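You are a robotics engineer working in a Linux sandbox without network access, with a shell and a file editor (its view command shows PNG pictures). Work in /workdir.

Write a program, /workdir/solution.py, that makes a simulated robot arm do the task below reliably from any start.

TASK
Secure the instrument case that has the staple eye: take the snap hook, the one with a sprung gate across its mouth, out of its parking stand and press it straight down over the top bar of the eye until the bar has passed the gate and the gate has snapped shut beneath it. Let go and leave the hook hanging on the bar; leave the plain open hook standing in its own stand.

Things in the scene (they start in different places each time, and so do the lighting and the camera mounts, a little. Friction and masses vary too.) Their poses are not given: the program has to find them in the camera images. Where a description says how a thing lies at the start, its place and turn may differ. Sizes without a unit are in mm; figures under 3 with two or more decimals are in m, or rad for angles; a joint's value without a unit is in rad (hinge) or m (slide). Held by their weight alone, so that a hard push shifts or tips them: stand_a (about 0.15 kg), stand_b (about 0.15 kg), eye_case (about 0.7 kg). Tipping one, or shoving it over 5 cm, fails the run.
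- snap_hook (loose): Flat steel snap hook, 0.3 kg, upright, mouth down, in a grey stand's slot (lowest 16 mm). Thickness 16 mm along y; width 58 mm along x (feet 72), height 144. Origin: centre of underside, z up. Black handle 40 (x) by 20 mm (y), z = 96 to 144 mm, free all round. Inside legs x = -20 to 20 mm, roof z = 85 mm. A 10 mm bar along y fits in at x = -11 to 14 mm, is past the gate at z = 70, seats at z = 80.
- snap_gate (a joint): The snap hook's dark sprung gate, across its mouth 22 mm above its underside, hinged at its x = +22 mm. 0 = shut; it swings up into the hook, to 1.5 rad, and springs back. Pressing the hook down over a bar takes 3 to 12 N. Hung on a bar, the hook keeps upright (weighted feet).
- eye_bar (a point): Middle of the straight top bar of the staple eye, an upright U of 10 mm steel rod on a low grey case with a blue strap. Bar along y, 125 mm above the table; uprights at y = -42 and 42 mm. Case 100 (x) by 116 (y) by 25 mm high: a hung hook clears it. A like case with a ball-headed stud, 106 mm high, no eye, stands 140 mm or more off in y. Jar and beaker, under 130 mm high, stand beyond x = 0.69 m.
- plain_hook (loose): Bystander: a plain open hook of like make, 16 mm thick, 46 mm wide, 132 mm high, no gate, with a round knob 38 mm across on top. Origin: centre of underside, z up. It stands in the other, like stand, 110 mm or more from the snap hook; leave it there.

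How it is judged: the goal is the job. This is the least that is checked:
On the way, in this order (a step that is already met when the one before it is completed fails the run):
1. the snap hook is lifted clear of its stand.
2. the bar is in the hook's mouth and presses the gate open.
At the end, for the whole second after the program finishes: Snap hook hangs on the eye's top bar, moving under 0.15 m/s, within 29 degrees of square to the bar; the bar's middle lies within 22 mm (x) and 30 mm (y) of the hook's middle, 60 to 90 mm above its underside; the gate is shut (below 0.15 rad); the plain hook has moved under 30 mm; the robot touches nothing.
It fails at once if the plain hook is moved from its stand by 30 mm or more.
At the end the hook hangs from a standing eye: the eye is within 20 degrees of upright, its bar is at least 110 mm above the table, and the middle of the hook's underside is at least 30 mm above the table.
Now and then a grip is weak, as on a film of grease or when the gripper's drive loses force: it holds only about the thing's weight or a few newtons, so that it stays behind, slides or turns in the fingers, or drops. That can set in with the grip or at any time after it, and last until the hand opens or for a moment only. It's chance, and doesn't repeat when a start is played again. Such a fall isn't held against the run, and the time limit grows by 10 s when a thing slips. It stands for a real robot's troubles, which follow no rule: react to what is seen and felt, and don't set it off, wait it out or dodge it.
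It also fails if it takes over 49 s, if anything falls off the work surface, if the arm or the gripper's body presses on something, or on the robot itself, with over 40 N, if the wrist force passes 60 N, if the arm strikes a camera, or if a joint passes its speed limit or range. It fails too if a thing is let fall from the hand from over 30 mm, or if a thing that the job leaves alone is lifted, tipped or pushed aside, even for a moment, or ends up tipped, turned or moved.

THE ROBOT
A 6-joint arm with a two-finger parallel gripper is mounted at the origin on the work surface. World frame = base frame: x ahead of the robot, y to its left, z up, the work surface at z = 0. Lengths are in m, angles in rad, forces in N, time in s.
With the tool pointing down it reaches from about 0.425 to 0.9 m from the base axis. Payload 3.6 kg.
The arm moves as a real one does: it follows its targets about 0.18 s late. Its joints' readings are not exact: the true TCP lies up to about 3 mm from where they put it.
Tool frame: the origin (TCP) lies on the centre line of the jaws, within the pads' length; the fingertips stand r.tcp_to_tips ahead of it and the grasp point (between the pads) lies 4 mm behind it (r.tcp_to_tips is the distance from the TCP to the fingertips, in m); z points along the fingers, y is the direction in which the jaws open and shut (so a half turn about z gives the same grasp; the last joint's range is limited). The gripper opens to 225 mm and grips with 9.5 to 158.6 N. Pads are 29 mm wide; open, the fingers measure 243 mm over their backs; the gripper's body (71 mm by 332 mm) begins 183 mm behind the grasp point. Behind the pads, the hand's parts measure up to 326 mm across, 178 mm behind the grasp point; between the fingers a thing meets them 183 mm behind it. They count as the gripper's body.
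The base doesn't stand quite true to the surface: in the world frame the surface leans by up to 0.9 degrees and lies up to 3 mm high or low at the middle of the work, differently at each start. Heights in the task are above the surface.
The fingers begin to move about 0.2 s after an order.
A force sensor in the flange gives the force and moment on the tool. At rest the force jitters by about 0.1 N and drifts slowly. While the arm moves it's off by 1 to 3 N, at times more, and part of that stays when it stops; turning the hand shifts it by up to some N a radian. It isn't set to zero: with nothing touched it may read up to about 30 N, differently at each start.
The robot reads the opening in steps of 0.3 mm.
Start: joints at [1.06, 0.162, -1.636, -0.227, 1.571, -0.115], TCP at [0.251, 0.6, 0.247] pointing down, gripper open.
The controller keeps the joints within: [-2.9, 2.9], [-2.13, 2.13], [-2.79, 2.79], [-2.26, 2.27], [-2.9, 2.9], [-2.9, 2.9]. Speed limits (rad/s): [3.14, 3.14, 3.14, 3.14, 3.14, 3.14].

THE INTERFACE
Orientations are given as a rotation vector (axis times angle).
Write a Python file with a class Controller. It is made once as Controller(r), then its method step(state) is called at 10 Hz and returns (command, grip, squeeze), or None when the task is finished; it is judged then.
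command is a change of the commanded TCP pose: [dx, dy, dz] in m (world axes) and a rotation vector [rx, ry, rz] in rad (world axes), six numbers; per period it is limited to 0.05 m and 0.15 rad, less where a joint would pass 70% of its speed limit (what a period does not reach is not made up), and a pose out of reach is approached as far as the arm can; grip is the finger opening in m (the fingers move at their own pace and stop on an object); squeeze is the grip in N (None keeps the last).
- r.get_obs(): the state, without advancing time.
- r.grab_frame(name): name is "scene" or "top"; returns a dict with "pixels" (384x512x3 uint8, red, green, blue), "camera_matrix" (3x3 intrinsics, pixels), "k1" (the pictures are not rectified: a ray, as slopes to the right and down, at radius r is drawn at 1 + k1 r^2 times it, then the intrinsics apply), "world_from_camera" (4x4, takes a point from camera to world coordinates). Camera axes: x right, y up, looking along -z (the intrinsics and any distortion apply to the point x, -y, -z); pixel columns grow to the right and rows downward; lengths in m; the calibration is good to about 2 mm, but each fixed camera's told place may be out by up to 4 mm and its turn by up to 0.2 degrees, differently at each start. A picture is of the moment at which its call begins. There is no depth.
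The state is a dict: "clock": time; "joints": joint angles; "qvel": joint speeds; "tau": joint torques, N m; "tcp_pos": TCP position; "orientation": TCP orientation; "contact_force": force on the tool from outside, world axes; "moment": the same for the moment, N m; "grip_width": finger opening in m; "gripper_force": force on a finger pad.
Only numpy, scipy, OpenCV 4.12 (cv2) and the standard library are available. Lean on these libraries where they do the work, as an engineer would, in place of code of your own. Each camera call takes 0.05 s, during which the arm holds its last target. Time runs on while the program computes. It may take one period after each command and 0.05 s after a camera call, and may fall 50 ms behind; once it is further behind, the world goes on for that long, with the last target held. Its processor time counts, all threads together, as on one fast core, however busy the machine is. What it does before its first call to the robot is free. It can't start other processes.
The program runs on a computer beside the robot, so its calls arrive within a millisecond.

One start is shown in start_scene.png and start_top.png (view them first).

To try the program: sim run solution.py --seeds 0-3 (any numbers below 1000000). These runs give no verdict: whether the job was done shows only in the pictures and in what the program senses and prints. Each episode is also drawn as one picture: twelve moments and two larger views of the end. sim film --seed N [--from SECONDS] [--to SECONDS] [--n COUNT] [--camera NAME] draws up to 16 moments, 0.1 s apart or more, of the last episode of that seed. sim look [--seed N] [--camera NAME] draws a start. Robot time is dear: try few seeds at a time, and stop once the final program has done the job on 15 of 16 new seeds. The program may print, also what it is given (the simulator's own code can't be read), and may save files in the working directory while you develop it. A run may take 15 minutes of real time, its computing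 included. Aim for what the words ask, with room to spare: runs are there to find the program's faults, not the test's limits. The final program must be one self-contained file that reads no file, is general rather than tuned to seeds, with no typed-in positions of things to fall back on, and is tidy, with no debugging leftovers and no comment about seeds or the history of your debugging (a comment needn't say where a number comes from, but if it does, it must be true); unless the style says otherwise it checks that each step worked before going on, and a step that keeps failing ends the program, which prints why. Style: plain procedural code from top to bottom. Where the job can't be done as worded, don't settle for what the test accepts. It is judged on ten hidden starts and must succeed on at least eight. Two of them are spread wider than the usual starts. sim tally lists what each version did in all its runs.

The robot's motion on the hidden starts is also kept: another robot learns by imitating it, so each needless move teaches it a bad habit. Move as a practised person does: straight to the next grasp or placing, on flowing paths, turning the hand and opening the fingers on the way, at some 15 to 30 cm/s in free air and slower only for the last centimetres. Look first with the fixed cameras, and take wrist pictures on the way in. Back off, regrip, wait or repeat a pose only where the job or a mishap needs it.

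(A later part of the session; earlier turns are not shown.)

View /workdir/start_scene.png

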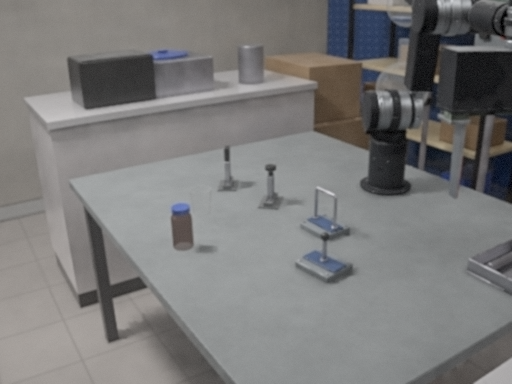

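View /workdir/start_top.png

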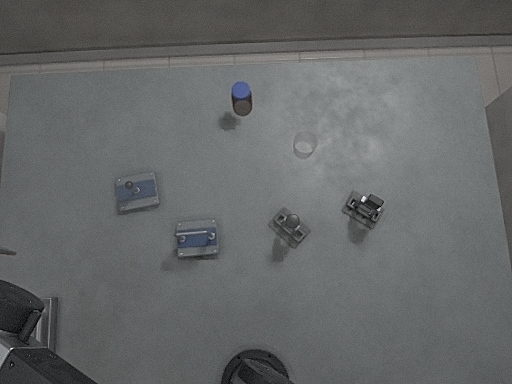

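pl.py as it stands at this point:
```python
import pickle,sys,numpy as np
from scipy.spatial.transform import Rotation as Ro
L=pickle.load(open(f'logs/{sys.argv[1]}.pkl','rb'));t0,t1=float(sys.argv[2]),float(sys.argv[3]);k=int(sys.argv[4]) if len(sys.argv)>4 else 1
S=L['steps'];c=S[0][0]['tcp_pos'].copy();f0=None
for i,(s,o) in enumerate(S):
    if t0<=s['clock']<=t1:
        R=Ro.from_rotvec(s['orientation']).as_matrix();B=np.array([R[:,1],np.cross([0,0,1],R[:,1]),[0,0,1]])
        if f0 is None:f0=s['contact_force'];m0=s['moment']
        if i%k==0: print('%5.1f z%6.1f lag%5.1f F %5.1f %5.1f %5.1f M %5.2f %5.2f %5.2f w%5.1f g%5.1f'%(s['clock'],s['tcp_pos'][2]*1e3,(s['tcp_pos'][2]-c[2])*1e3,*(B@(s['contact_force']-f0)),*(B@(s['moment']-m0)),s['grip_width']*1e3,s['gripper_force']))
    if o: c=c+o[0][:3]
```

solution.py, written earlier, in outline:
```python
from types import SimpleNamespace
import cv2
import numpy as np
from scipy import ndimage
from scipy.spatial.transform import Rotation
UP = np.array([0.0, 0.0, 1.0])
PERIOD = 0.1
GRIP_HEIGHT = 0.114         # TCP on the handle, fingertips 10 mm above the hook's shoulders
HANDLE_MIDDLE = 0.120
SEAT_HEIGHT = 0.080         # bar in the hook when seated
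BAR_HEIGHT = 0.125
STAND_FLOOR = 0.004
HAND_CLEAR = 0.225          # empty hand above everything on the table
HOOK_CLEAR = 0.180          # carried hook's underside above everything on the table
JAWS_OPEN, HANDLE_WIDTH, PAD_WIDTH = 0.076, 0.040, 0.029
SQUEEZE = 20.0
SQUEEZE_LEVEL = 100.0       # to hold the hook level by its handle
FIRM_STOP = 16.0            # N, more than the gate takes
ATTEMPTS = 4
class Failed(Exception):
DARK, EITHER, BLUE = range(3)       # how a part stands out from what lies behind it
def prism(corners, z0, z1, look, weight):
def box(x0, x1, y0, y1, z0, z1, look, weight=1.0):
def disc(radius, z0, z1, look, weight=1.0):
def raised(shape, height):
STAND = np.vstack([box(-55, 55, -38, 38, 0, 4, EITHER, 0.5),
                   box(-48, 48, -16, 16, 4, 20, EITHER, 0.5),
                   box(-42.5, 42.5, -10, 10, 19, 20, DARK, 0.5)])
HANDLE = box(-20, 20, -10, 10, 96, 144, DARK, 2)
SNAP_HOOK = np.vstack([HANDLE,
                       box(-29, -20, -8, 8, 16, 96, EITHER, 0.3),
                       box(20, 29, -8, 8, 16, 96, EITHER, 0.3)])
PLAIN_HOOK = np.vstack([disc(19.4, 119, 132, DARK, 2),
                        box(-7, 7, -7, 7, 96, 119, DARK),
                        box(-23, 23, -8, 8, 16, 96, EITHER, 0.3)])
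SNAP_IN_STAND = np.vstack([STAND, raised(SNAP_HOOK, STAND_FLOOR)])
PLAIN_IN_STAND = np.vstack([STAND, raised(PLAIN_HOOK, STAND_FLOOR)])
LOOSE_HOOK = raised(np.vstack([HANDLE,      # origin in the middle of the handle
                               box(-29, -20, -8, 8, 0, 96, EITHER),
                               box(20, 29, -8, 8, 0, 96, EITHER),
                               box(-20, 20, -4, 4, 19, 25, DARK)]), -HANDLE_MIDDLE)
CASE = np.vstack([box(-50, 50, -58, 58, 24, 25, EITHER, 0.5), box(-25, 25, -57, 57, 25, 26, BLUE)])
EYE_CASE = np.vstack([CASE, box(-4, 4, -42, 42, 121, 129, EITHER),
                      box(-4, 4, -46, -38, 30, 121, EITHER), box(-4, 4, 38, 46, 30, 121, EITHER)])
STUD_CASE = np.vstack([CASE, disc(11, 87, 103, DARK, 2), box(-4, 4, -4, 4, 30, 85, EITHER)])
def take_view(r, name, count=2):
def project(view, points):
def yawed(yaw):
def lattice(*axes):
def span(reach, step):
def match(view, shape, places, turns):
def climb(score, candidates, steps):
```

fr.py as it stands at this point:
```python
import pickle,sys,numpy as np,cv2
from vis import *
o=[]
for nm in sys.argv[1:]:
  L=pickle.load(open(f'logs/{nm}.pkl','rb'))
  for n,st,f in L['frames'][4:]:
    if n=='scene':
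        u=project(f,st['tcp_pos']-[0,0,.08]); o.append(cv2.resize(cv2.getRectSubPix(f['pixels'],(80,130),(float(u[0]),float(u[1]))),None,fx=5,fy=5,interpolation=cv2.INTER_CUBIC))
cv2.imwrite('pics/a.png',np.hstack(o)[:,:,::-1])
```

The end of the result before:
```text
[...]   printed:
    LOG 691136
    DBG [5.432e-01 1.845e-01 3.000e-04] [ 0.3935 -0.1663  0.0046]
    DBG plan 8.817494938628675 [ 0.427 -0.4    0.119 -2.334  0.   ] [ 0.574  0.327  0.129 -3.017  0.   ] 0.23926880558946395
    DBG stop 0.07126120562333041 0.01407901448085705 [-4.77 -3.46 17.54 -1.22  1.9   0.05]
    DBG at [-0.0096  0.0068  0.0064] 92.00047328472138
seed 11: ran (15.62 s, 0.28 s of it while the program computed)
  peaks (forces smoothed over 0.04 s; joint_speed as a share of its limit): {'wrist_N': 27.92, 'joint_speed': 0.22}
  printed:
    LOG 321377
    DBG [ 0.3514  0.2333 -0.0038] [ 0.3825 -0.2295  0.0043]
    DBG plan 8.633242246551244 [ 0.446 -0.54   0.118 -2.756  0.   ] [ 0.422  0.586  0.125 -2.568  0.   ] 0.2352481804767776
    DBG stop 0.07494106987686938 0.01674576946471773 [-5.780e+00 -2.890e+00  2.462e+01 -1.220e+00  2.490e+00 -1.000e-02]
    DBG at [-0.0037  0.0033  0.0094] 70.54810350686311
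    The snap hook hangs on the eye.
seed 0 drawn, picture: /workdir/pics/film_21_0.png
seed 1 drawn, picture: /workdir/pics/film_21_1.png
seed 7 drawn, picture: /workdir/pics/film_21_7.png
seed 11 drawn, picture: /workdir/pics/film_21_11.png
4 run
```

```bash
cd /workdir; python3 pl.py 845539 4.6 14; python3 pl.py 691136 9.3 15.5
```

View /workdir/pics/film_21_7.png

```text
  4.6 z 207.4 lag 24.0 F   0.0   0.0   0.0 M  0.00  0.00  0.00 w 75.9 g  0.0
  4.7 z 194.3 lag 26.1 F   2.2   0.9   0.4 M -0.04 -0.01 -0.02 w 75.9 g  0.0
  4.8 z 180.3 lag 25.8 F   1.5  -0.0  -1.0 M -0.06  0.07  0.01 w 75.9 g  0.0
  4.9 z 166.2 lag 23.6 F   0.4   0.4  -0.3 M -0.11  0.10  0.00 w 75.9 g  0.0
  5.0 z 153.3 lag 19.9 F   0.1   0.4  -1.0 M -0.12  0.12  0.01 w 75.9 g  0.0
  5.1 z 142.6 lag 15.4 F   1.2  -1.4  -2.1 M -0.13  0.13  0.00 w 75.9 g  0.0
  5.2 z 134.1 lag 10.4 F   0.9   0.2  -1.9 M -0.12  0.11  0.01 w 75.9 g  0.0
  5.3 z 128.3 lag  6.7 F  -0.1  -0.2  -1.5 M -0.13  0.13  0.01 w 75.9 g  0.0
  5.4 z 124.6 lag  4.1 F   0.4  -1.3  -1.5 M -0.12  0.12  0.01 w 75.9 g  0.0
  5.5 z 122.5 lag  2.0 F   0.8  -0.6  -0.9 M -0.12  0.13 -0.00 w 75.9 g  0.0
  5.6 z 121.6 lag  1.1 F   0.6  -0.6  -0.6 M -0.12  0.12  0.00 w 75.9 g  0.0
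  5.7 z 121.3 lag  0.8 F   0.2  -1.0  -0.3 M -0.14  0.11  0.01 w 67.6 g  0.0
  5.8 z 121.2 lag  0.7 F   0.0  -0.9  -0.3 M -0.15  0.11 -0.01 w 54.8 g  0.0
  5.9 z 121.1 lag  0.6 F   0.1  -1.7  -0.4 M -0.31  0.07 -0.01 w 41.3 g  0.2
  6.0 z 121.1 lag  0.6 F  -0.4  -0.6  -1.0 M -0.18  0.08 -0.01 w 40.2 g 20.0
  6.1 z 121.1 lag -0.7 F   0.4  -0.9  -1.1 M -0.17  0.04  0.02 w 40.2 g 20.0
  6.2 z 121.1 lag -3.4 F   0.2  -0.7  -0.8 M -0.12  0.17 -0.00 w 39.9 g 20.0
  6.3 z 120.8 lag -8.8 F  -1.6   0.2   3.3 M -0.00  0.87  0.01 w 39.9 g 20.0
  6.4 z 120.7 lag-17.8 F   1.0  -0.9  -5.9 M -0.13  0.12 -0.01 w 39.9 g 20.0
  6.5 z 128.6 lag-22.4 F   2.3  -0.9  -4.8 M -0.04 -0.09 -0.01 w 39.9 g 20.0
  6.6 z 141.1 lag-26.1 F   1.4  -0.3  -3.7 M -0.09  0.03 -0.00 w 39.9 g 20.0
  6.7 z 155.4 lag-30.3 F  -0.7   0.4  -2.7 M -0.11  0.01 -0.00 w 39.1 g 17.9
  6.8 z 172.3 lag-34.2 F   1.1  -0.3  -2.2 M -0.09  0.09 -0.00 w 11.9 g  0.0
  6.9 z 190.4 lag-16.1 F   1.0  -0.8   3.9 M -0.10  0.14 -0.01 w  1.4 g  0.0
  7.0 z 200.7 lag -5.8 F   0.2  -0.8   1.3 M -0.11  0.12  0.00 w  0.6 g  0.0
  7.1 z 204.0 lag -2.5 F   0.4  -0.8  -0.4 M -0.09  0.11  0.00 w  8.9 g  0.0
  7.2 z 205.3 lag -1.2 F   0.5  -0.7  -1.1 M -0.09  0.10  0.03 w 21.6 g  0.0
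  7.3 z 206.0 lag -0.5 F   0.4  -0.4  -1.4 M -0.11  0.13  0.01 w 35.2 g  0.0
  7.4 z 206.4 lag -0.1 F   0.5  -0.4  -1.1 M -0.10  0.12  0.00 w 48.5 g  0.0
  7.5 z 206.7 lag  0.2 F   0.5  -0.2  -1.3 M -0.08  0.11  0.01 w 62.0 g  0.0
  7.6 z 206.8 lag  0.3 F   0.1  -0.6  -1.2 M -0.11  0.13  0.01 w 73.4 g  0.0
  7.7 z 206.9 lag  0.4 F   0.1  -0.6  -1.2 M -0.13  0.12 -0.01 w 75.6 g  0.0
  7.8 z 207.0 lag  0.5 F  -0.2  -0.6  -1.3 M -0.13  0.12  0.03 w 75.9 g  0.0
  7.9 z 206.9 lag  0.4 F   0.0  -0.7  -1.3 M -0.10  0.12  0.01 w 75.9 g  0.0
  8.1 z 207.1 lag -1.5 F  -0.2  -0.8  -1.8 M -0.11  0.14  0.01 w 75.9 g  0.0
  8.2 z 208.0 lag  0.1 F   0.4  -0.8  -0.9 M -0.13  0.12  0.02 w 75.9 g  0.0
  8.2 z 208.4 lag  4.0 F   0.3  -0.6  -1.6 M -0.12  0.11  0.00 w 75.9 g  0.0
  8.3 z 208.4 lag 10.4 F   1.4  -1.7  -2.8 M -0.30  0.00  0.00 w 75.9 g  0.0
  8.4 z 208.1 lag 19.3 F   1.3  -1.4   2.8 M -0.18  0.06 -0.00 w 75.9 g  0.0
  8.6 z 200.5 lag 23.2 F   0.3  -0.3   0.8 M -0.16  0.12 -0.01 w 75.9 g  0.0
  8.7 z 188.2 lag 25.6 F   1.6   1.1  -1.2 M -0.15  0.10  0.01 w 75.9 g  0.0
  8.8 z 174.8 lag 25.3 F  -0.9  -0.3  -0.0 M -0.13  0.12  0.02 w 75.9 g  0.0
  8.8 z 161.6 lag 22.8 F   0.9  -1.6  -1.8 M -0.13  0.14 -0.00 w 75.9 g  0.0
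  8.9 z 149.7 lag 18.9 F   2.3  -0.8  -1.6 M -0.12  0.12  0.01 w 75.9 g  0.0
  9.1 z 139.8 lag 14.1 F   1.4  -0.4  -0.8 M -0.10  0.10 -0.00 w 75.9 g  0.0
  9.2 z 132.1 lag  9.3 F  -0.1  -0.5  -0.9 M -0.16  0.15  0.00 w 75.9 g  0.0
  9.2 z 127.0 lag  5.9 F   0.3  -0.6  -0.8 M -0.13  0.11 -0.00 w 75.9 g  0.0
  9.3 z 123.8 lag  3.4 F  -0.1  -0.4  -0.9 M -0.13  0.15  0.03 w 75.9 g  0.0
  9.4 z 122.2 lag  1.7 F   0.3  -0.7  -0.6 M -0.14  0.13  0.02 w 75.9 g  0.0
  9.6 z 121.5 lag  1.0 F   0.2  -0.5  -0.7 M -0.11  0.14  0.00 w 75.9 g  0.0
  9.7 z 121.2 lag  0.7 F   0.2  -0.6  -0.2 M -0.15  0.12 -0.01 w 67.6 g  0.0
  9.8 z 121.1 lag  0.6 F   0.4  -0.7  -0.3 M -0.12  0.15 -0.02 w 54.8 g  0.0
  9.8 z 121.1 lag  0.6 F   0.0  -0.7  -0.0 M -0.14  0.13 -0.02 w 41.3 g  0.0
  9.9 z 121.1 lag  0.6 F   0.9  -0.4  -0.2 M -0.10  0.09 -0.01 w 39.9 g 20.0
 10.1 z 121.1 lag -0.7 F   0.8  -0.6  -0.6 M -0.13  0.12 -0.00 w 39.9 g 20.0
 10.2 z 121.1 lag -3.4 F   1.1  -0.4  -1.1 M -0.10 -0.08  0.00 w 39.9 g 20.0
 10.2 z 120.8 lag -8.9 F  -0.4   0.3   2.9 M  0.17  0.75  0.00 w 39.9 g 20.0
 10.3 z 120.7 lag-17.8 F   1.1  -0.4  -5.9 M -0.15  0.09  0.00 w 39.9 g 20.0
 10.4 z 128.6 lag-22.4 F   0.7  -1.5  -4.9 M -0.08 -0.05  0.01 w 39.9 g 20.0
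 10.6 z 141.1 lag-26.1 F   0.2   0.0  -2.6 M -0.10  0.03  0.02 w 39.9 g 20.0
 10.7 z 155.4 lag-30.3 F   0.6   0.5  -2.7 M -0.09 -0.00  0.01 w 38.8 g 17.7
 10.8 z 172.4 lag-34.1 F   1.5   0.7  -0.5 M -0.07  0.12 -0.00 w 11.9 g  0.0
 10.8 z 190.3 lag-16.2 F   1.4   0.0   1.1 M -0.10  0.14  0.02 w  1.4 g  0.0
 10.9 z 200.8 lag -5.7 F  -0.1   0.2   0.9 M -0.12  0.11  0.01 w  0.6 g  0.0
 11.1 z 204.1 lag -2.4 F   0.0  -0.2  -0.7 M -0.08  0.09 -0.00 w  8.9 g  0.0
 11.2 z 205.3 lag -1.2 F   0.9  -0.6  -1.5 M -0.10  0.08  0.00 w 21.6 g  0.0
 11.2 z 206.0 lag -0.5 F   0.7  -0.4  -1.4 M -0.09  0.07  0.02 w 35.2 g  0.0
 11.3 z 206.4 lag -0.1 F   0.9  -0.5  -1.5 M -0.08  0.09 -0.00 w 48.5 g  0.0
 11.4 z 206.7 lag  0.2 F   1.0  -0.5  -1.6 M -0.09  0.10  0.01 w 62.0 g  0.0
 11.6 z 206.8 lag  0.3 F   0.2  -0.9  -1.2 M -0.12  0.10  0.00 w 73.4 g  0.0
 11.7 z 206.9 lag  0.4 F   0.4  -0.9  -1.0 M -0.09  0.13 -0.01 w 75.6 g  0.0
 11.8 z 206.9 lag  0.4 F   0.5  -0.5  -1.1 M -0.12  0.10  0.01 w 75.9 g  0.0
 11.8 z 207.0 lag  0.5 F   0.5  -0.7  -1.1 M -0.13  0.12  0.01 w 75.9 g  0.0
 12.0 z 207.1 lag -1.5 F   0.4  -0.6  -1.7 M -0.13  0.11 -0.01 w 75.9 g  0.0
 12.1 z 208.0 lag  0.1 F   0.5  -0.6  -1.2 M -0.13  0.10  0.00 w 75.9 g  0.0
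 12.2 z 208.4 lag  4.0 F   0.3  -0.7  -1.8 M -0.15  0.11 -0.00 w 75.9 g  0.0
 12.3 z 208.4 lag 10.4 F   1.1  -2.2  -3.5 M -0.28  0.00 -0.00 w 75.9 g  0.0
 12.4 z 208.1 lag 19.3 F   1.3  -1.8   2.0 M -0.18  0.05  0.00 w 75.9 g  0.0
 12.5 z 200.6 lag 23.2 F  -0.2  -1.7   0.8 M -0.15  0.12  0.01 w 75.9 g  0.0
 12.6 z 188.2 lag 25.6 F  -0.6  -1.4   0.6 M -0.15  0.12  0.01 w 75.9 g  0.0
 12.7 z 174.8 lag 25.2 F   1.3   0.2  -0.4 M -0.12  0.12 -0.00 w 75.9 g  0.0
 12.8 z 161.6 lag 22.8 F   0.6  -1.3  -0.7 M -0.11  0.13  0.01 w 75.9 g  0.0
 12.9 z 149.7 lag 18.9 F   0.5  -0.8  -1.6 M -0.14  0.11  0.00 w 75.9 g  0.0
 13.0 z 139.8 lag 14.1 F   0.5   0.2  -0.9 M -0.12  0.14  0.00 w 75.9 g  0.0
 13.1 z 132.1 lag  9.3 F  -0.3  -1.1  -1.6 M -0.14  0.13  0.01 w 75.9 g  0.0
 13.2 z 127.0 lag  5.9 F   0.4  -0.8  -0.5 M -0.13  0.13  0.01 w 75.9 g  0.0
 13.3 z 123.8 lag  3.3 F   0.2  -0.2  -1.4 M -0.11  0.11  0.01 w 75.9 g  0.0
 13.4 z 122.2 lag  1.7 F   0.4  -0.7  -0.6 M -0.14  0.14  0.00 w 75.9 g  0.0
 13.5 z 121.5 lag  1.0 F   0.5  -1.0  -0.5 M -0.15  0.10 -0.01 w 75.9 g  0.0
 13.6 z 121.3 lag  0.8 F   0.4  -1.2  -0.2 M -0.17  0.11 -0.00 w 67.6 g  0.0
 13.7 z 121.1 lag  0.6 F   0.1  -1.0  -0.2 M -0.12  0.13  0.01 w 54.8 g  0.0
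 13.8 z 121.1 lag  0.6 F   0.9  -1.8   1.4 M -0.30 -0.50 -0.01 w 41.3 g  1.5
 13.9 z 121.1 lag  0.6 F   1.1  -0.8  -0.2 M -0.09  0.01  0.01 w 39.9 g 20.0
 14.0 z 121.1 lag -0.8 F   0.6  -1.1  -0.4 M -0.13  0.05 -0.02 w 39.9 g 20.0
  9.4 z 241.0 lag  7.3 F   0.0   0.0   0.0 M  0.00  0.00  0.00 w 39.9 g 19.9
  9.5 z 236.9 lag  7.2 F   0.1   0.5   0.7 M -0.00 -0.01  0.00 w 39.9 g 19.9
  9.6 z 232.9 lag  7.1 F   0.0  -0.5  -0.0 M  0.01  0.00  0.00 w 39.9 g 19.9
  9.7 z 228.9 lag  7.2 F  -0.1   0.3   0.4 M  0.02  0.00 -0.02 w 39.9 g 19.9
  9.8 z 225.2 lag  7.5 F  -0.1   0.1   2.6 M  0.01 -0.08 -0.01 w 39.9 g 19.9
  9.9 z 221.3 lag  7.6 F  -1.0   0.5   3.6 M  0.03  0.11 -0.01 w 39.9 g 19.9
 10.0 z 217.4 lag  7.7 F  -1.6   0.2   4.1 M  0.01  0.41 -0.00 w 39.9 g 19.9
 10.1 z 213.4 lag  7.7 F  -1.8   0.5   4.0 M  0.01  0.70 -0.01 w 39.9 g 20.0
 10.2 z 209.3 lag  7.6 F  -2.1   0.5   3.9 M  0.01  0.96 -0.02 w 39.9 g 20.0
 10.3 z 205.2 lag  7.5 F  -2.7  -0.3   4.2 M  0.02  1.16 -0.01 w 39.9 g 20.0
 10.4 z 201.0 lag  7.3 F  -1.9   0.9   4.1 M  0.00  1.03 -0.01 w 39.9 g 20.0
 10.5 z 196.7 lag  7.0 F  -2.3   0.5   3.0 M -0.00  0.81 -0.01 w 39.9 g 19.9
 10.6 z 192.7 lag  6.8 F  -1.9   0.4   3.9 M -0.08  0.16  0.01 w 39.9 g 19.8
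 10.7 z 188.1 lag  5.6 F   0.7  -0.2   0.2 M  0.05 -0.04 -0.00 w 39.9 g 19.9
 10.8 z 184.8 lag  5.4 F   0.5   0.5   0.7 M  0.00 -0.18 -0.01 w 39.9 g 19.9
 10.9 z 181.7 lag  4.9 F   1.3   0.1   0.3 M  0.02 -0.41  0.01 w 39.9 g 19.9
 11.0 z 178.8 lag  4.3 F   0.6   0.1   0.3 M  0.01 -0.66  0.00 w 39.9 g 19.9
 11.1 z 176.4 lag  3.7 F   1.1   0.5  -0.2 M  0.02 -0.61  0.03 w 39.9 g 19.9
 11.2 z 174.4 lag  3.4 F   1.5   0.0   0.5 M  0.03 -0.62  0.02 w 39.9 g 19.9
 11.3 z 172.7 lag  3.2 F   1.6   0.9   0.3 M  0.03 -0.60  0.00 w 39.9 g 19.9
 11.4 z 171.0 lag  3.2 F   1.1   0.4   0.2 M  0.03 -0.60  0.00 w 39.9 g 19.9
 11.5 z 169.4 lag  3.2 F   0.9   0.5   0.4 M  0.02 -0.60  0.01 w 39.9 g 19.9
 11.6 z 168.3 lag  3.7 F   4.4   1.1  12.2 M -0.01 -1.93  0.01 w 39.9 g 19.8
 11.7 z 168.0 lag  5.0 F   4.5   3.0  17.2 M  0.94 -2.04  0.04 w 39.9 g 20.0
 11.8 z 167.7 lag -0.3 F   4.6   2.4  20.3 M  0.61 -2.31  0.02 w 39.9 g 20.0
 11.9 z 167.7 lag -0.3 F   5.1   2.2  20.9 M  0.62 -2.37  0.02 w 39.9 g 20.0
 12.0 z 167.7 lag -0.3 F   4.9   2.2  21.0 M  0.63 -2.36  0.04 w 39.9 g 20.0
 12.1 z 166.9 lag -1.1 F  -0.8   0.1   3.4 M -0.03  0.11 -0.00 w 48.2 g  0.1
 12.2 z 166.0 lag -2.1 F  -0.8   0.5   2.4 M  0.02  0.07  0.00 w 61.2 g  0.0
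 12.3 z 165.4 lag -2.6 F  -0.7   0.6   2.6 M -0.00  0.02 -0.01 w 73.1 g  0.0
 12.4 z 165.2 lag -5.8 F   0.3   0.5   2.6 M  0.04 -0.06  0.00 w 75.6 g  0.0
 12.5 z 166.9 lag-10.1 F   0.1   0.3   1.5 M  0.03  0.01  0.01 w 75.9 g  0.0
 12.6 z 172.2 lag-13.8 F  -0.2   0.5   0.3 M  0.01 -0.01  0.00 w 75.9 g  0.0
 12.7 z 180.3 lag-16.9 F   0.3  -0.2   1.8 M  0.00  0.01 -0.01 w 75.9 g  0.0
 12.8 z 190.4 lag-17.9 F   0.4   0.5   2.3 M  0.01 -0.00 -0.02 w 75.9 g  0.0
 12.9 z 201.3 lag-18.2 F   0.9   0.1   3.0 M -0.00 -0.01 -0.01 w 75.9 g  0.0
 13.0 z 212.2 lag-15.5 F  -0.2   0.0   2.7 M  0.02 -0.00 -0.02 w 75.9 g  0.0
 13.1 z 221.7 lag-11.1 F   0.1   0.6   3.9 M  0.00 -0.01 -0.02 w 75.9 g  0.0
 13.2 z 228.7 lag -6.3 F  -0.4   0.7   2.7 M  0.01 -0.01 -0.02 w 75.9 g  0.0
 13.3 z 233.9 lag -1.1 F  -0.6   1.7   2.7 M  0.04 -0.01 -0.01 w 75.9 g  0.0
 13.4 z 235.0 lag -0.2 F  -0.6   2.0   2.2 M  0.09  0.00 -0.05 w 75.9 g  0.0
 13.5 z 236.1 lag  0.7 F  -0.3   2.6   0.6 M  0.15 -0.01 -0.02 w 75.9 g  0.0
 13.6 z 237.9 lag  2.2 F   0.2   2.7   1.6 M  0.12 -0.02 -0.01 w 75.9 g  0.0
 13.7 z 239.8 lag  3.8 F  -0.6   3.5   2.0 M  0.15 -0.02 -0.04 w 75.9 g  0.0
 13.8 z 240.5 lag  4.0 F   0.2   2.3   1.3 M  0.16 -0.04 -0.05 w 75.9 g  0.0
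 13.9 z 240.9 lag  4.0 F  -0.6   1.6   2.3 M  0.08 -0.00 -0.03 w 75.9 g  0.0
 14.0 z 241.3 lag  4.0 F   1.6   3.0   1.6 M  0.05 -0.01 -0.06 w 75.9 g  0.0
 14.1 z 241.8 lag  4.1 F  -0.4   1.5   4.1 M  0.04 -0.02 -0.06 w 75.9 g  0.0
 14.2 z 242.2 lag  4.1 F   0.0   1.6   3.4 M  0.04  0.00 -0.07 w 75.9 g  0.0
 14.3 z 242.7 lag  4.1 F  -0.2   2.9   2.0 M  0.04  0.00 -0.08 w 75.9 g  0.0
 14.4 z 243.1 lag  4.1 F  -0.6   2.3   1.4 M  0.04  0.01 -0.07 w 75.9 g  0.0
 14.5 z 243.5 lag  4.1 F  -0.8   3.2   1.3 M  0.05  0.00 -0.06 w 75.9 g  0.0
 14.6 z 244.0 lag  4.1 F  -0.9   2.9   1.0 M  0.07 -0.02 -0.08 w 75.9 g  0.0
 14.7 z 244.4 lag  4.1 F  -0.0   2.4   2.3 M  0.08 -0.00 -0.07 w 75.9 g  0.0
 14.8 z 244.9 lag  4.2 F  -1.0   5.3   2.7 M  0.07 -0.02 -0.08 w 75.9 g  0.0
 14.9 z 245.3 lag  4.2 F   0.6   3.7   6.0 M  0.07 -0.00 -0.05 w 75.9 g  0.0
 15.0 z 245.7 lag  4.2 F   0.6   3.8   3.9 M  0.06  0.00 -0.05 w 75.9 g  0.0
 15.1 z 246.2 lag  4.2 F   0.1   5.2   2.7 M  0.08 -0.02 -0.04 w 75.9 g  0.0
 15.2 z 246.6 lag  4.2 F   0.6   5.3   3.1 M  0.07 -0.01 -0.02 w 75.9 g  0.0
 15.3 z 247.1 lag  4.3 F   1.1   4.9   4.2 M  0.07 -0.02 -0.02 w 75.9 g  0.0
 15.4 z 247.5 lag  4.3 F  -0.9   5.6   2.3 M  0.08 -0.01  0.01 w 75.9 g  0.0
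```

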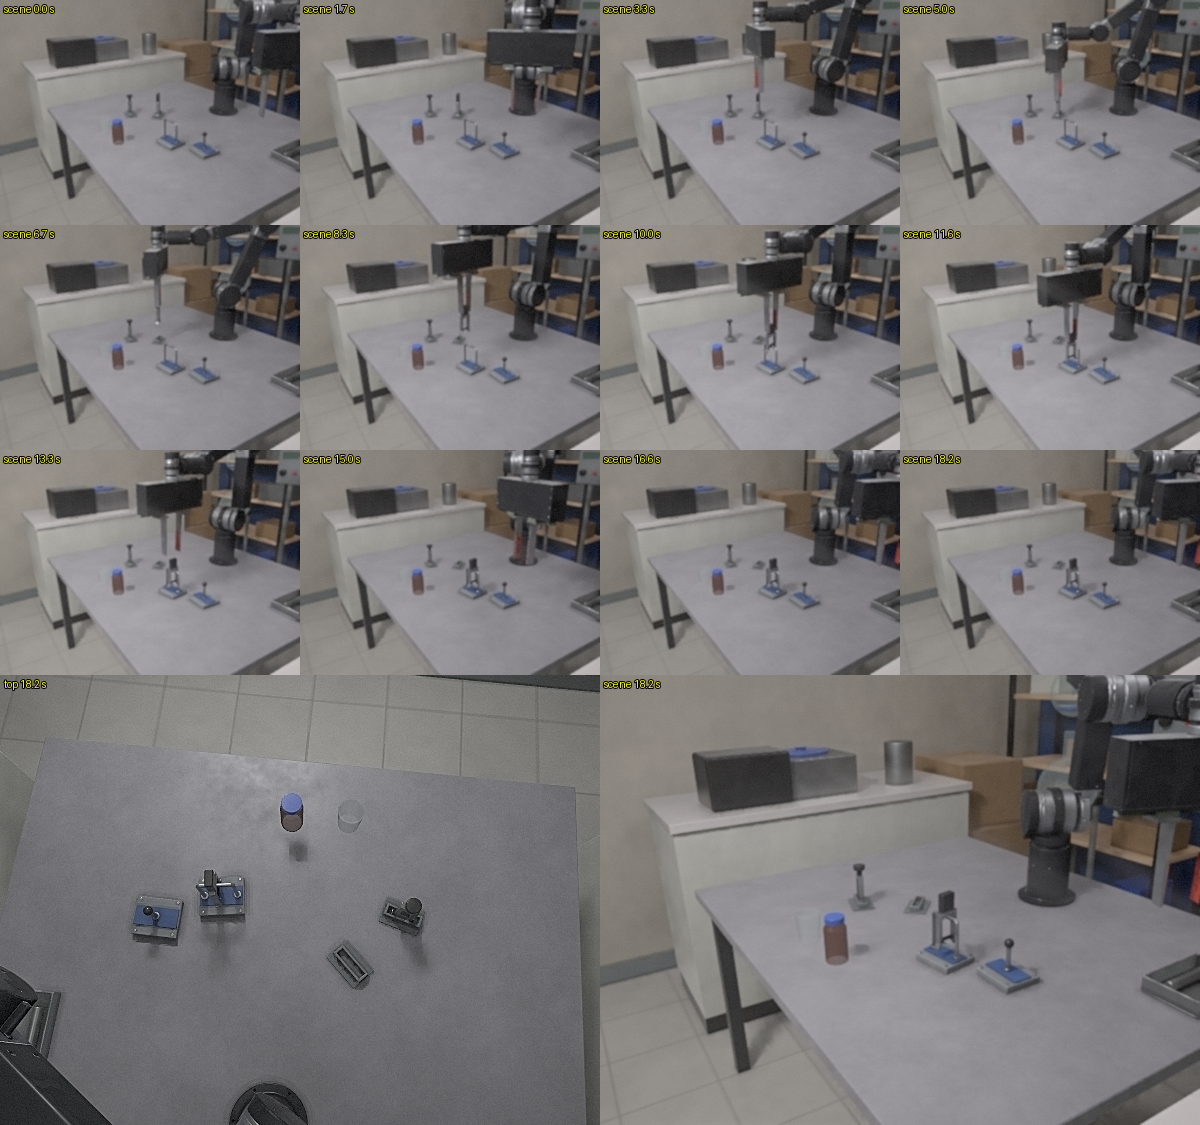

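```bash
cd /workdir; cat > cs.py <<'E'
import pickle,sys,numpy as np,cv2
from solution import *
np.set_printoptions(precision=1,suppress=True,linewidth=200)
class R:
    def __init__(s,f): s.f=f
    def grab_frame(s,n): return s.f
def view(f): return take_view(R(f),'x',1)
if __name__=='__main__':
  L=pickle.load(open('logs/691136.pkl','rb'));F=L['frames'];print([(n,round(s['clock'],1)) for n,s,f in F])
  for a,b in((0,2),(-3,-1)):
    t,s=view(F[a][2]),view(F[b][2]);e=fit_upright(t,s,EYE_CASE,[.543,.184],span(.2,.05)+.12,.021);print(e.place*1e3,e.yaw,e.score)
    e=fit_upright(t,s,STAND,[.3935,-.1663],span(.2,.05)+.81,.012);print(e.place*1e3,e.yaw,e.score)
  h=fit_upright(t,s,raised(SNAP_HOOK,.045),[.543,.184],span(.2,.05)+.12,.021);print(h.place*1e3,h.yaw,h.score)
  o=[]
  for i in (0,-3,2,-1):
    f=F[i][2];u=project(view(f),np.array([.543,.184,.07]));o.append(cv2.resize(cv2.getRectSubPix(f['pixels'],(70,90),(float(u[0]),float(u[1]))),None,fx=6,fy=6,interpolation=cv2.INTER_CUBIC))
  cv2.imwrite('pics/a.png',np.hstack(o)[:,:,::-1])
E
python3 cs.py; python3 pl.py 991538 11 14.6; echo; python3 pl.py 321377 10.3 14;  echo; python3 pl.py 845539 17.5 21; sim tally
```

View /workdir/pics/a.png

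```text
[('top', 0.0), ('top', 0.1), ('scene', 0.1), ('scene', 0.1), ('scene', 13.2), ('top', 16.7), ('top', 16.8), ('scene', 16.8), ('scene', 16.9)]
[543.4 184.5   0.2] 0.11999999999999994 284.084360614419
[ 392.6 -163.2    0.8] 0.8028000000000001 84.30720466526691
[530.8 182.8   0.3] 0.15499999999999992 242.2647843072191
[ 390.8 -161.8    1. ] 0.795 103.2864245432429
[524.7 180.2   0.4] 0.2621999999999999 154.39616942554713
 11.1 z 218.0 lag  7.4 F   0.0   0.0   0.0 M  0.00  0.00  0.00 w 39.9 g 20.0
 11.2 z 214.3 lag  7.7 F   0.8  -0.7   0.5 M -0.06 -0.13  0.01 w 39.9 g 20.0
 11.2 z 210.3 lag  7.7 F  -0.5  -0.4   2.3 M -0.04  0.53  0.03 w 39.9 g 20.0
 11.3 z 205.9 lag  7.3 F  -1.1   0.3   1.4 M  0.02  0.92  0.02 w 39.9 g 20.0
 11.4 z 201.7 lag  7.0 F  -0.9  -0.7  -0.3 M  0.02  0.50 -0.00 w 39.9 g 20.0
 11.6 z 197.6 lag  7.0 F  -0.8  -0.5  -0.1 M  0.02  0.36  0.03 w 39.9 g 20.0
 11.7 z 193.6 lag  6.9 F  -1.1  -0.7  -1.1 M  0.02  0.41  0.02 w 39.9 g 20.0
 11.8 z 189.6 lag  6.8 F  -0.7  -0.4  -1.3 M  0.02  0.40  0.02 w 39.9 g 20.0
 11.8 z 185.6 lag  6.4 F  -1.8  -0.2  -1.2 M  0.04  0.57  0.01 w 39.9 g 20.0
 11.9 z 182.0 lag  5.9 F   2.1  -0.9  -3.1 M -0.06 -0.55  0.01 w 39.9 g 20.0
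 12.1 z 178.7 lag  5.3 F   1.9  -0.7  -4.3 M -0.01 -0.51  0.03 w 39.9 g 20.0
 12.2 z 175.8 lag  4.6 F   1.7  -0.2  -4.5 M -0.03 -0.53  0.02 w 39.9 g 20.0
 12.2 z 173.3 lag  4.0 F   1.7   0.1  -4.0 M  0.00 -0.55  0.03 w 39.9 g 20.0
 12.3 z 171.1 lag  3.5 F   1.8  -0.7  -4.3 M -0.03 -0.54  0.02 w 39.9 g 20.0
 12.4 z 169.4 lag  3.3 F   1.6  -0.4  -3.5 M -0.01 -0.54  0.02 w 39.9 g 20.0
 12.6 z 167.7 lag  3.2 F   1.9  -0.3  -3.3 M  0.00 -0.55 -0.01 w 39.9 g 20.0
 12.7 z 166.1 lag  3.2 F   1.8  -0.1  -3.3 M -0.01 -0.56  0.01 w 39.9 g 20.0
 12.8 z 164.5 lag  3.2 F   1.1  -0.4  -3.5 M -0.01 -0.59  0.02 w 39.9 g 20.0
 12.8 z 162.9 lag  3.2 F   2.1  -0.2  -3.8 M -0.03 -0.60  0.01 w 39.9 g 20.0
 12.9 z 161.3 lag  3.2 F   2.1  -0.2  -3.4 M -0.03 -0.63  0.02 w 39.9 g 20.0
 13.1 z 159.7 lag  3.2 F   1.5  -0.2  -3.2 M -0.03 -0.63  0.01 w 39.9 g 20.0
 13.2 z 159.0 lag  4.2 F   2.4  -0.2   4.0 M -0.04 -1.03  0.01 w 39.9 g 20.0
 13.2 z 158.4 lag  5.1 F   3.8  -0.3   9.6 M -0.05 -1.45  0.00 w 39.9 g 20.0
 13.3 z 158.0 lag  6.4 F   4.3  -0.7  14.5 M -0.08 -1.71 -0.01 w 39.9 g 20.0
 13.4 z 157.7 lag -0.4 F   5.7  -0.9  13.7 M -0.07 -2.40  0.01 w 39.9 g 20.0
 13.6 z 157.7 lag -0.3 F   6.0  -0.7  13.9 M -0.08 -2.47  0.01 w 39.9 g 20.0
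 13.7 z 157.6 lag -0.5 F   9.4  -0.8  23.7 M -0.13 -3.86 -0.00 w 39.9 g 20.1
 13.8 z 155.5 lag -2.5 F   1.4  -0.4   1.2 M -0.01 -0.36  0.02 w 48.2 g  0.1
 13.8 z 154.7 lag -3.4 F   2.0   0.1  -0.7 M -0.02 -0.44  0.02 w 61.2 g  0.0
 13.9 z 154.1 lag -3.9 F   1.5  -0.0  -0.9 M -0.04 -0.49  0.01 w 73.1 g  0.0
 14.1 z 154.3 lag -6.7 F   1.5  -0.6  -0.9 M -0.03 -0.48  0.02 w 75.6 g  0.0
 14.2 z 157.0 lag-10.0 F   2.2  -0.6  -1.7 M -0.02 -0.47  0.02 w 75.9 g  0.0
 14.2 z 162.6 lag-13.4 F   1.1  -0.9  -0.6 M -0.05 -0.46  0.00 w 75.9 g  0.0
 14.3 z 170.6 lag-17.4 F   1.2  -0.4  -1.6 M -0.04 -0.49  0.02 w 75.9 g  0.0
 14.4 z 181.1 lag-19.7 F   0.9   1.3  -2.1 M -0.04 -0.46  0.02 w 75.9 g  0.0
 14.6 z 193.2 lag-20.5 F   1.2   0.5  -1.6 M -0.03 -0.46  0.03 w 75.9 g  0.0

 10.4 z 226.4 lag  7.3 F   0.0   0.0   0.0 M  0.00  0.00  0.00 w 39.9 g 20.0
 10.5 z 222.3 lag  7.2 F  -0.5   0.0   0.3 M  0.02  0.03 -0.02 w 39.9 g 20.0
 10.6 z 218.5 lag  7.4 F   0.1   0.5   2.9 M -0.03 -0.06 -0.02 w 39.9 g 20.0
 10.7 z 214.7 lag  7.6 F  -0.7   0.1   5.1 M  0.00  0.19 -0.02 w 39.9 g 20.0
 10.8 z 210.8 lag  7.7 F  -0.8   0.2   4.5 M -0.02  0.64 -0.00 w 39.9 g 20.0
 10.9 z 206.8 lag  7.7 F  -2.1   0.1   5.4 M -0.02  1.05 -0.03 w 39.9 g 20.0
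 11.0 z 202.8 lag  7.7 F  -3.4   0.7   4.7 M -0.01  1.21 -0.02 w 39.9 g 20.0
 11.1 z 198.3 lag  7.2 F  -1.8   0.8   4.2 M -0.01  0.86 -0.01 w 39.9 g 20.0
 11.2 z 194.0 lag  6.9 F  -1.6  -0.3   3.2 M -0.02  0.72 -0.01 w 39.9 g 20.0
 11.3 z 190.0 lag  6.9 F  -2.0   1.0   2.8 M -0.01  0.78 -0.00 w 39.9 g 20.0
 11.4 z 186.1 lag  6.6 F   5.2   0.9   2.8 M  0.10 -2.25 -0.01 w 39.9 g 20.0
 11.5 z 181.7 lag  5.4 F   0.0   0.5  -0.1 M  0.10  0.00 -0.03 w 39.9 g 20.0
 11.6 z 178.7 lag  5.1 F  -0.0   0.6  -0.0 M -0.00  0.04 -0.01 w 39.9 g 20.0
 11.7 z 175.7 lag  4.6 F   0.2   0.7  -0.1 M  0.00 -0.22 -0.01 w 39.9 g 20.0
 11.8 z 173.2 lag  4.0 F   0.5   0.5   0.9 M -0.01 -0.42 -0.02 w 39.9 g 20.0
 11.9 z 170.9 lag  3.3 F   1.7   0.7   0.9 M -0.00 -0.61 -0.02 w 39.9 g 20.0
 12.0 z 169.1 lag  3.2 F   1.3   0.2   0.8 M -0.02 -0.57 -0.03 w 39.9 g 20.0
 12.1 z 167.5 lag  3.1 F   0.9   0.6   1.0 M -0.02 -0.54 -0.03 w 39.9 g 20.0
 12.2 z 166.0 lag  3.2 F   1.3   0.1   0.8 M -0.00 -0.55 -0.01 w 39.9 g 20.0
 12.3 z 164.3 lag  3.2 F   1.7   0.5   0.8 M -0.01 -0.55 -0.00 w 39.9 g 20.0
 12.4 z 162.8 lag  3.2 F   1.5   0.5   0.7 M -0.02 -0.54 -0.02 w 39.9 g 20.0
 12.5 z 161.2 lag  3.2 F   1.3   0.3   0.8 M -0.01 -0.55 -0.01 w 39.9 g 20.0
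 12.6 z 160.7 lag  4.3 F   4.3  -0.1  16.1 M -0.35 -1.90 -0.02 w 39.9 g 20.0
 12.7 z 160.3 lag  5.5 F   6.5  -0.4  24.7 M -0.35 -2.76 -0.03 w 39.9 g 20.1
 12.8 z 159.8 lag -0.5 F   7.6  -0.2  26.6 M -0.30 -3.26 -0.04 w 40.2 g 20.2
 12.9 z 159.8 lag -0.5 F   7.4  -0.2  27.0 M -0.30 -3.19 -0.02 w 40.2 g 20.2
 13.0 z 159.4 lag -0.9 F   4.2   0.7  32.5 M  0.09 -2.18 -0.00 w 40.2 g 20.2
 13.1 z 157.9 lag -2.4 F  -0.1   0.6   3.6 M  0.03  0.09 -0.02 w 48.5 g  0.0
 13.2 z 157.0 lag -3.3 F  -0.3   0.6   3.8 M -0.01  0.07  0.00 w 61.2 g  0.0
 13.3 z 157.2 lag -3.2 F   0.1   0.4   4.2 M -0.01  0.03 -0.02 w 73.1 g  0.0
 13.4 z 158.4 lag -4.9 F  -0.1   0.5   3.0 M -0.02  0.04 -0.02 w 75.6 g  0.0
 13.5 z 161.1 lag -8.2 F   0.2   0.2   2.1 M -0.07  0.01 -0.04 w 75.9 g  0.1
 13.6 z 166.1 lag-12.2 F   0.4   0.9   2.7 M -0.03  0.03 -0.03 w 75.9 g  0.0
 13.7 z 173.6 lag-16.7 F  -0.1   0.3   2.5 M -0.02  0.03 -0.01 w 75.9 g  0.0
 13.8 z 183.7 lag-19.1 F  -0.4  -0.5   3.3 M -0.04  0.01 -0.03 w 75.9 g  0.0
 13.9 z 195.2 lag-20.0 F  -1.5   0.9   3.2 M -0.03  0.00 -0.03 w 75.9 g  0.0
 14.0 z 207.2 lag-17.5 F  -1.0   1.0   3.4 M -0.01  0.02 -0.01 w 75.9 g  0.0

 17.5 z 234.1 lag  7.5 F   0.0   0.0   0.0 M  0.00  0.00  0.00 w 39.9 g 20.0
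 17.6 z 229.9 lag  7.3 F   0.1  -0.3  -0.8 M -0.02  0.00  0.02 w 39.9 g 20.0
 17.7 z 226.0 lag  7.4 F   0.9  -0.1   2.7 M -0.03 -0.11  0.03 w 39.9 g 20.0
 17.8 z 222.1 lag  7.5 F  -0.5  -0.0   3.9 M -0.01  0.08  0.03 w 39.9 g 20.0
 17.9 z 218.2 lag  7.6 F  -1.1  -0.6   3.6 M -0.04  0.35  0.03 w 39.9 g 20.0
 18.0 z 214.2 lag  7.6 F  -1.2  -0.5   4.1 M -0.01  0.68  0.05 w 39.9 g 20.0
 18.1 z 210.2 lag  7.6 F  -1.8   0.3   4.2 M -0.01  0.92  0.02 w 39.9 g 20.0
 18.2 z 206.0 lag  7.5 F  -2.2   0.9   3.3 M -0.01  1.11  0.04 w 39.9 g 20.0
 18.3 z 201.8 lag  7.3 F  -3.2   0.3   3.7 M  0.01  0.94  0.04 w 39.9 g 20.0
 18.4 z 197.6 lag  7.0 F  -2.1  -0.1   3.1 M  0.01  0.74  0.01 w 39.9 g 20.0
 18.5 z 193.3 lag  6.6 F   1.5   0.5  -1.6 M  0.03 -0.54  0.05 w 39.9 g 19.9
 18.6 z 188.9 lag  5.7 F   0.8  -0.4  -0.1 M  0.03  0.01  0.02 w 39.9 g 20.0
 18.7 z 185.7 lag  5.5 F   0.5   0.3   0.3 M  0.00 -0.35  0.04 w 39.9 g 20.0
 18.8 z 182.4 lag  4.9 F   1.5  -0.6   0.5 M  0.01 -0.59  0.03 w 39.9 g 20.0
 18.9 z 179.6 lag  4.4 F   1.0   0.1   0.3 M -0.01 -0.55  0.03 w 39.9 g 20.0
 19.0 z 177.2 lag  3.8 F   1.6   0.9   0.3 M  0.01 -0.57  0.02 w 39.9 g 20.0
 19.1 z 175.2 lag  3.4 F   1.3   0.2   0.5 M  0.01 -0.56  0.04 w 39.9 g 20.0
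 19.2 z 173.4 lag  3.2 F   1.7   0.1   0.8 M  0.00 -0.58  0.02 w 39.9 g 20.0
 19.3 z 171.8 lag  3.2 F   2.0   0.0   0.5 M -0.00 -0.57  0.03 w 39.9 g 20.0
 19.4 z 170.1 lag  3.1 F   1.6   0.5  -0.1 M -0.01 -0.59  0.04 w 39.9 g 20.0
 19.5 z 168.6 lag  3.2 F   1.3  -0.0   0.6 M -0.01 -0.56  0.03 w 39.9 g 20.0
 19.6 z 167.9 lag  4.1 F   3.3  -0.6  13.4 M -0.10 -1.71  0.04 w 39.9 g 20.0
 19.7 z 167.8 lag  5.6 F   6.6  -0.2  25.7 M -0.12 -3.01  0.03 w 39.9 g 20.0
 19.8 z 167.5 lag -0.3 F   7.4  -0.2  26.5 M  0.01 -3.25  0.03 w 39.9 g 20.1
 19.9 z 167.5 lag -0.3 F   7.4  -0.1  26.7 M -0.01 -3.18 -0.00 w 39.9 g 20.1
 20.0 z 167.3 lag -0.5 F   3.3   0.3  30.6 M  0.14 -1.84  0.04 w 39.9 g 20.1
 20.1 z 165.9 lag -1.8 F  -1.0   0.3   3.9 M -0.01  0.18  0.02 w 48.2 g  0.1
 20.2 z 165.0 lag -2.8 F  -0.4   0.4   2.9 M -0.00  0.08  0.03 w 61.2 g  0.0
 20.3 z 164.4 lag -3.4 F  -0.3   0.1   3.6 M -0.01  0.05  0.03 w 73.1 g  0.0
 20.4 z 165.0 lag -5.8 F  -0.4   0.3   3.4 M  0.03  0.08  0.01 w 75.6 g  0.0
 20.5 z 167.6 lag -9.2 F   0.4   0.3   1.6 M  0.00 -0.06  0.02 w 75.9 g  0.2
 20.6 z 172.8 lag-13.0 F  -0.9   0.2   2.2 M  0.01  0.03  0.05 w 75.9 g  0.0
 20.7 z 180.6 lag-16.3 F  -0.7   0.1   1.4 M -0.00  0.00  0.02 w 75.9 g  0.0
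 20.8 z 190.5 lag-17.7 F   0.4   0.8   3.1 M -0.01 -0.00  0.02 w 75.9 g  0.0
 20.9 z 201.3 lag-18.1 F  -0.1   0.3   1.9 M  0.01 -0.00  0.04 w 75.9 g  0.0
 21.0 z 212.1 lag-15.4 F   0.7   0.6   3.5 M  0.00  0.01  0.03 w 75.9 g  0.0
version 1, probe.py: 2 runs, on seeds 0-1; peak wrist force 0 N, highest fall 0 mm, largest shift of a thing to be left alone 0 mm
version 2, probe.py: 12 runs, on seeds 2-13; peak wrist force 0 N, highest fall 0 mm, largest shift of a thing to be left alone 0 mm
version 3, dev.py: 3 runs, on seeds 0-2; peak wrist force 22 N, highest fall 0 mm, largest shift of a thing to be left alone 5 mm
version 4, dev.py: 4 runs, on seeds 0-1,7,11; peak wrist force 28 N, highest fall 0 mm, largest shift of a thing to be left alone 6 mm
The program as it stands hasn't run.
```

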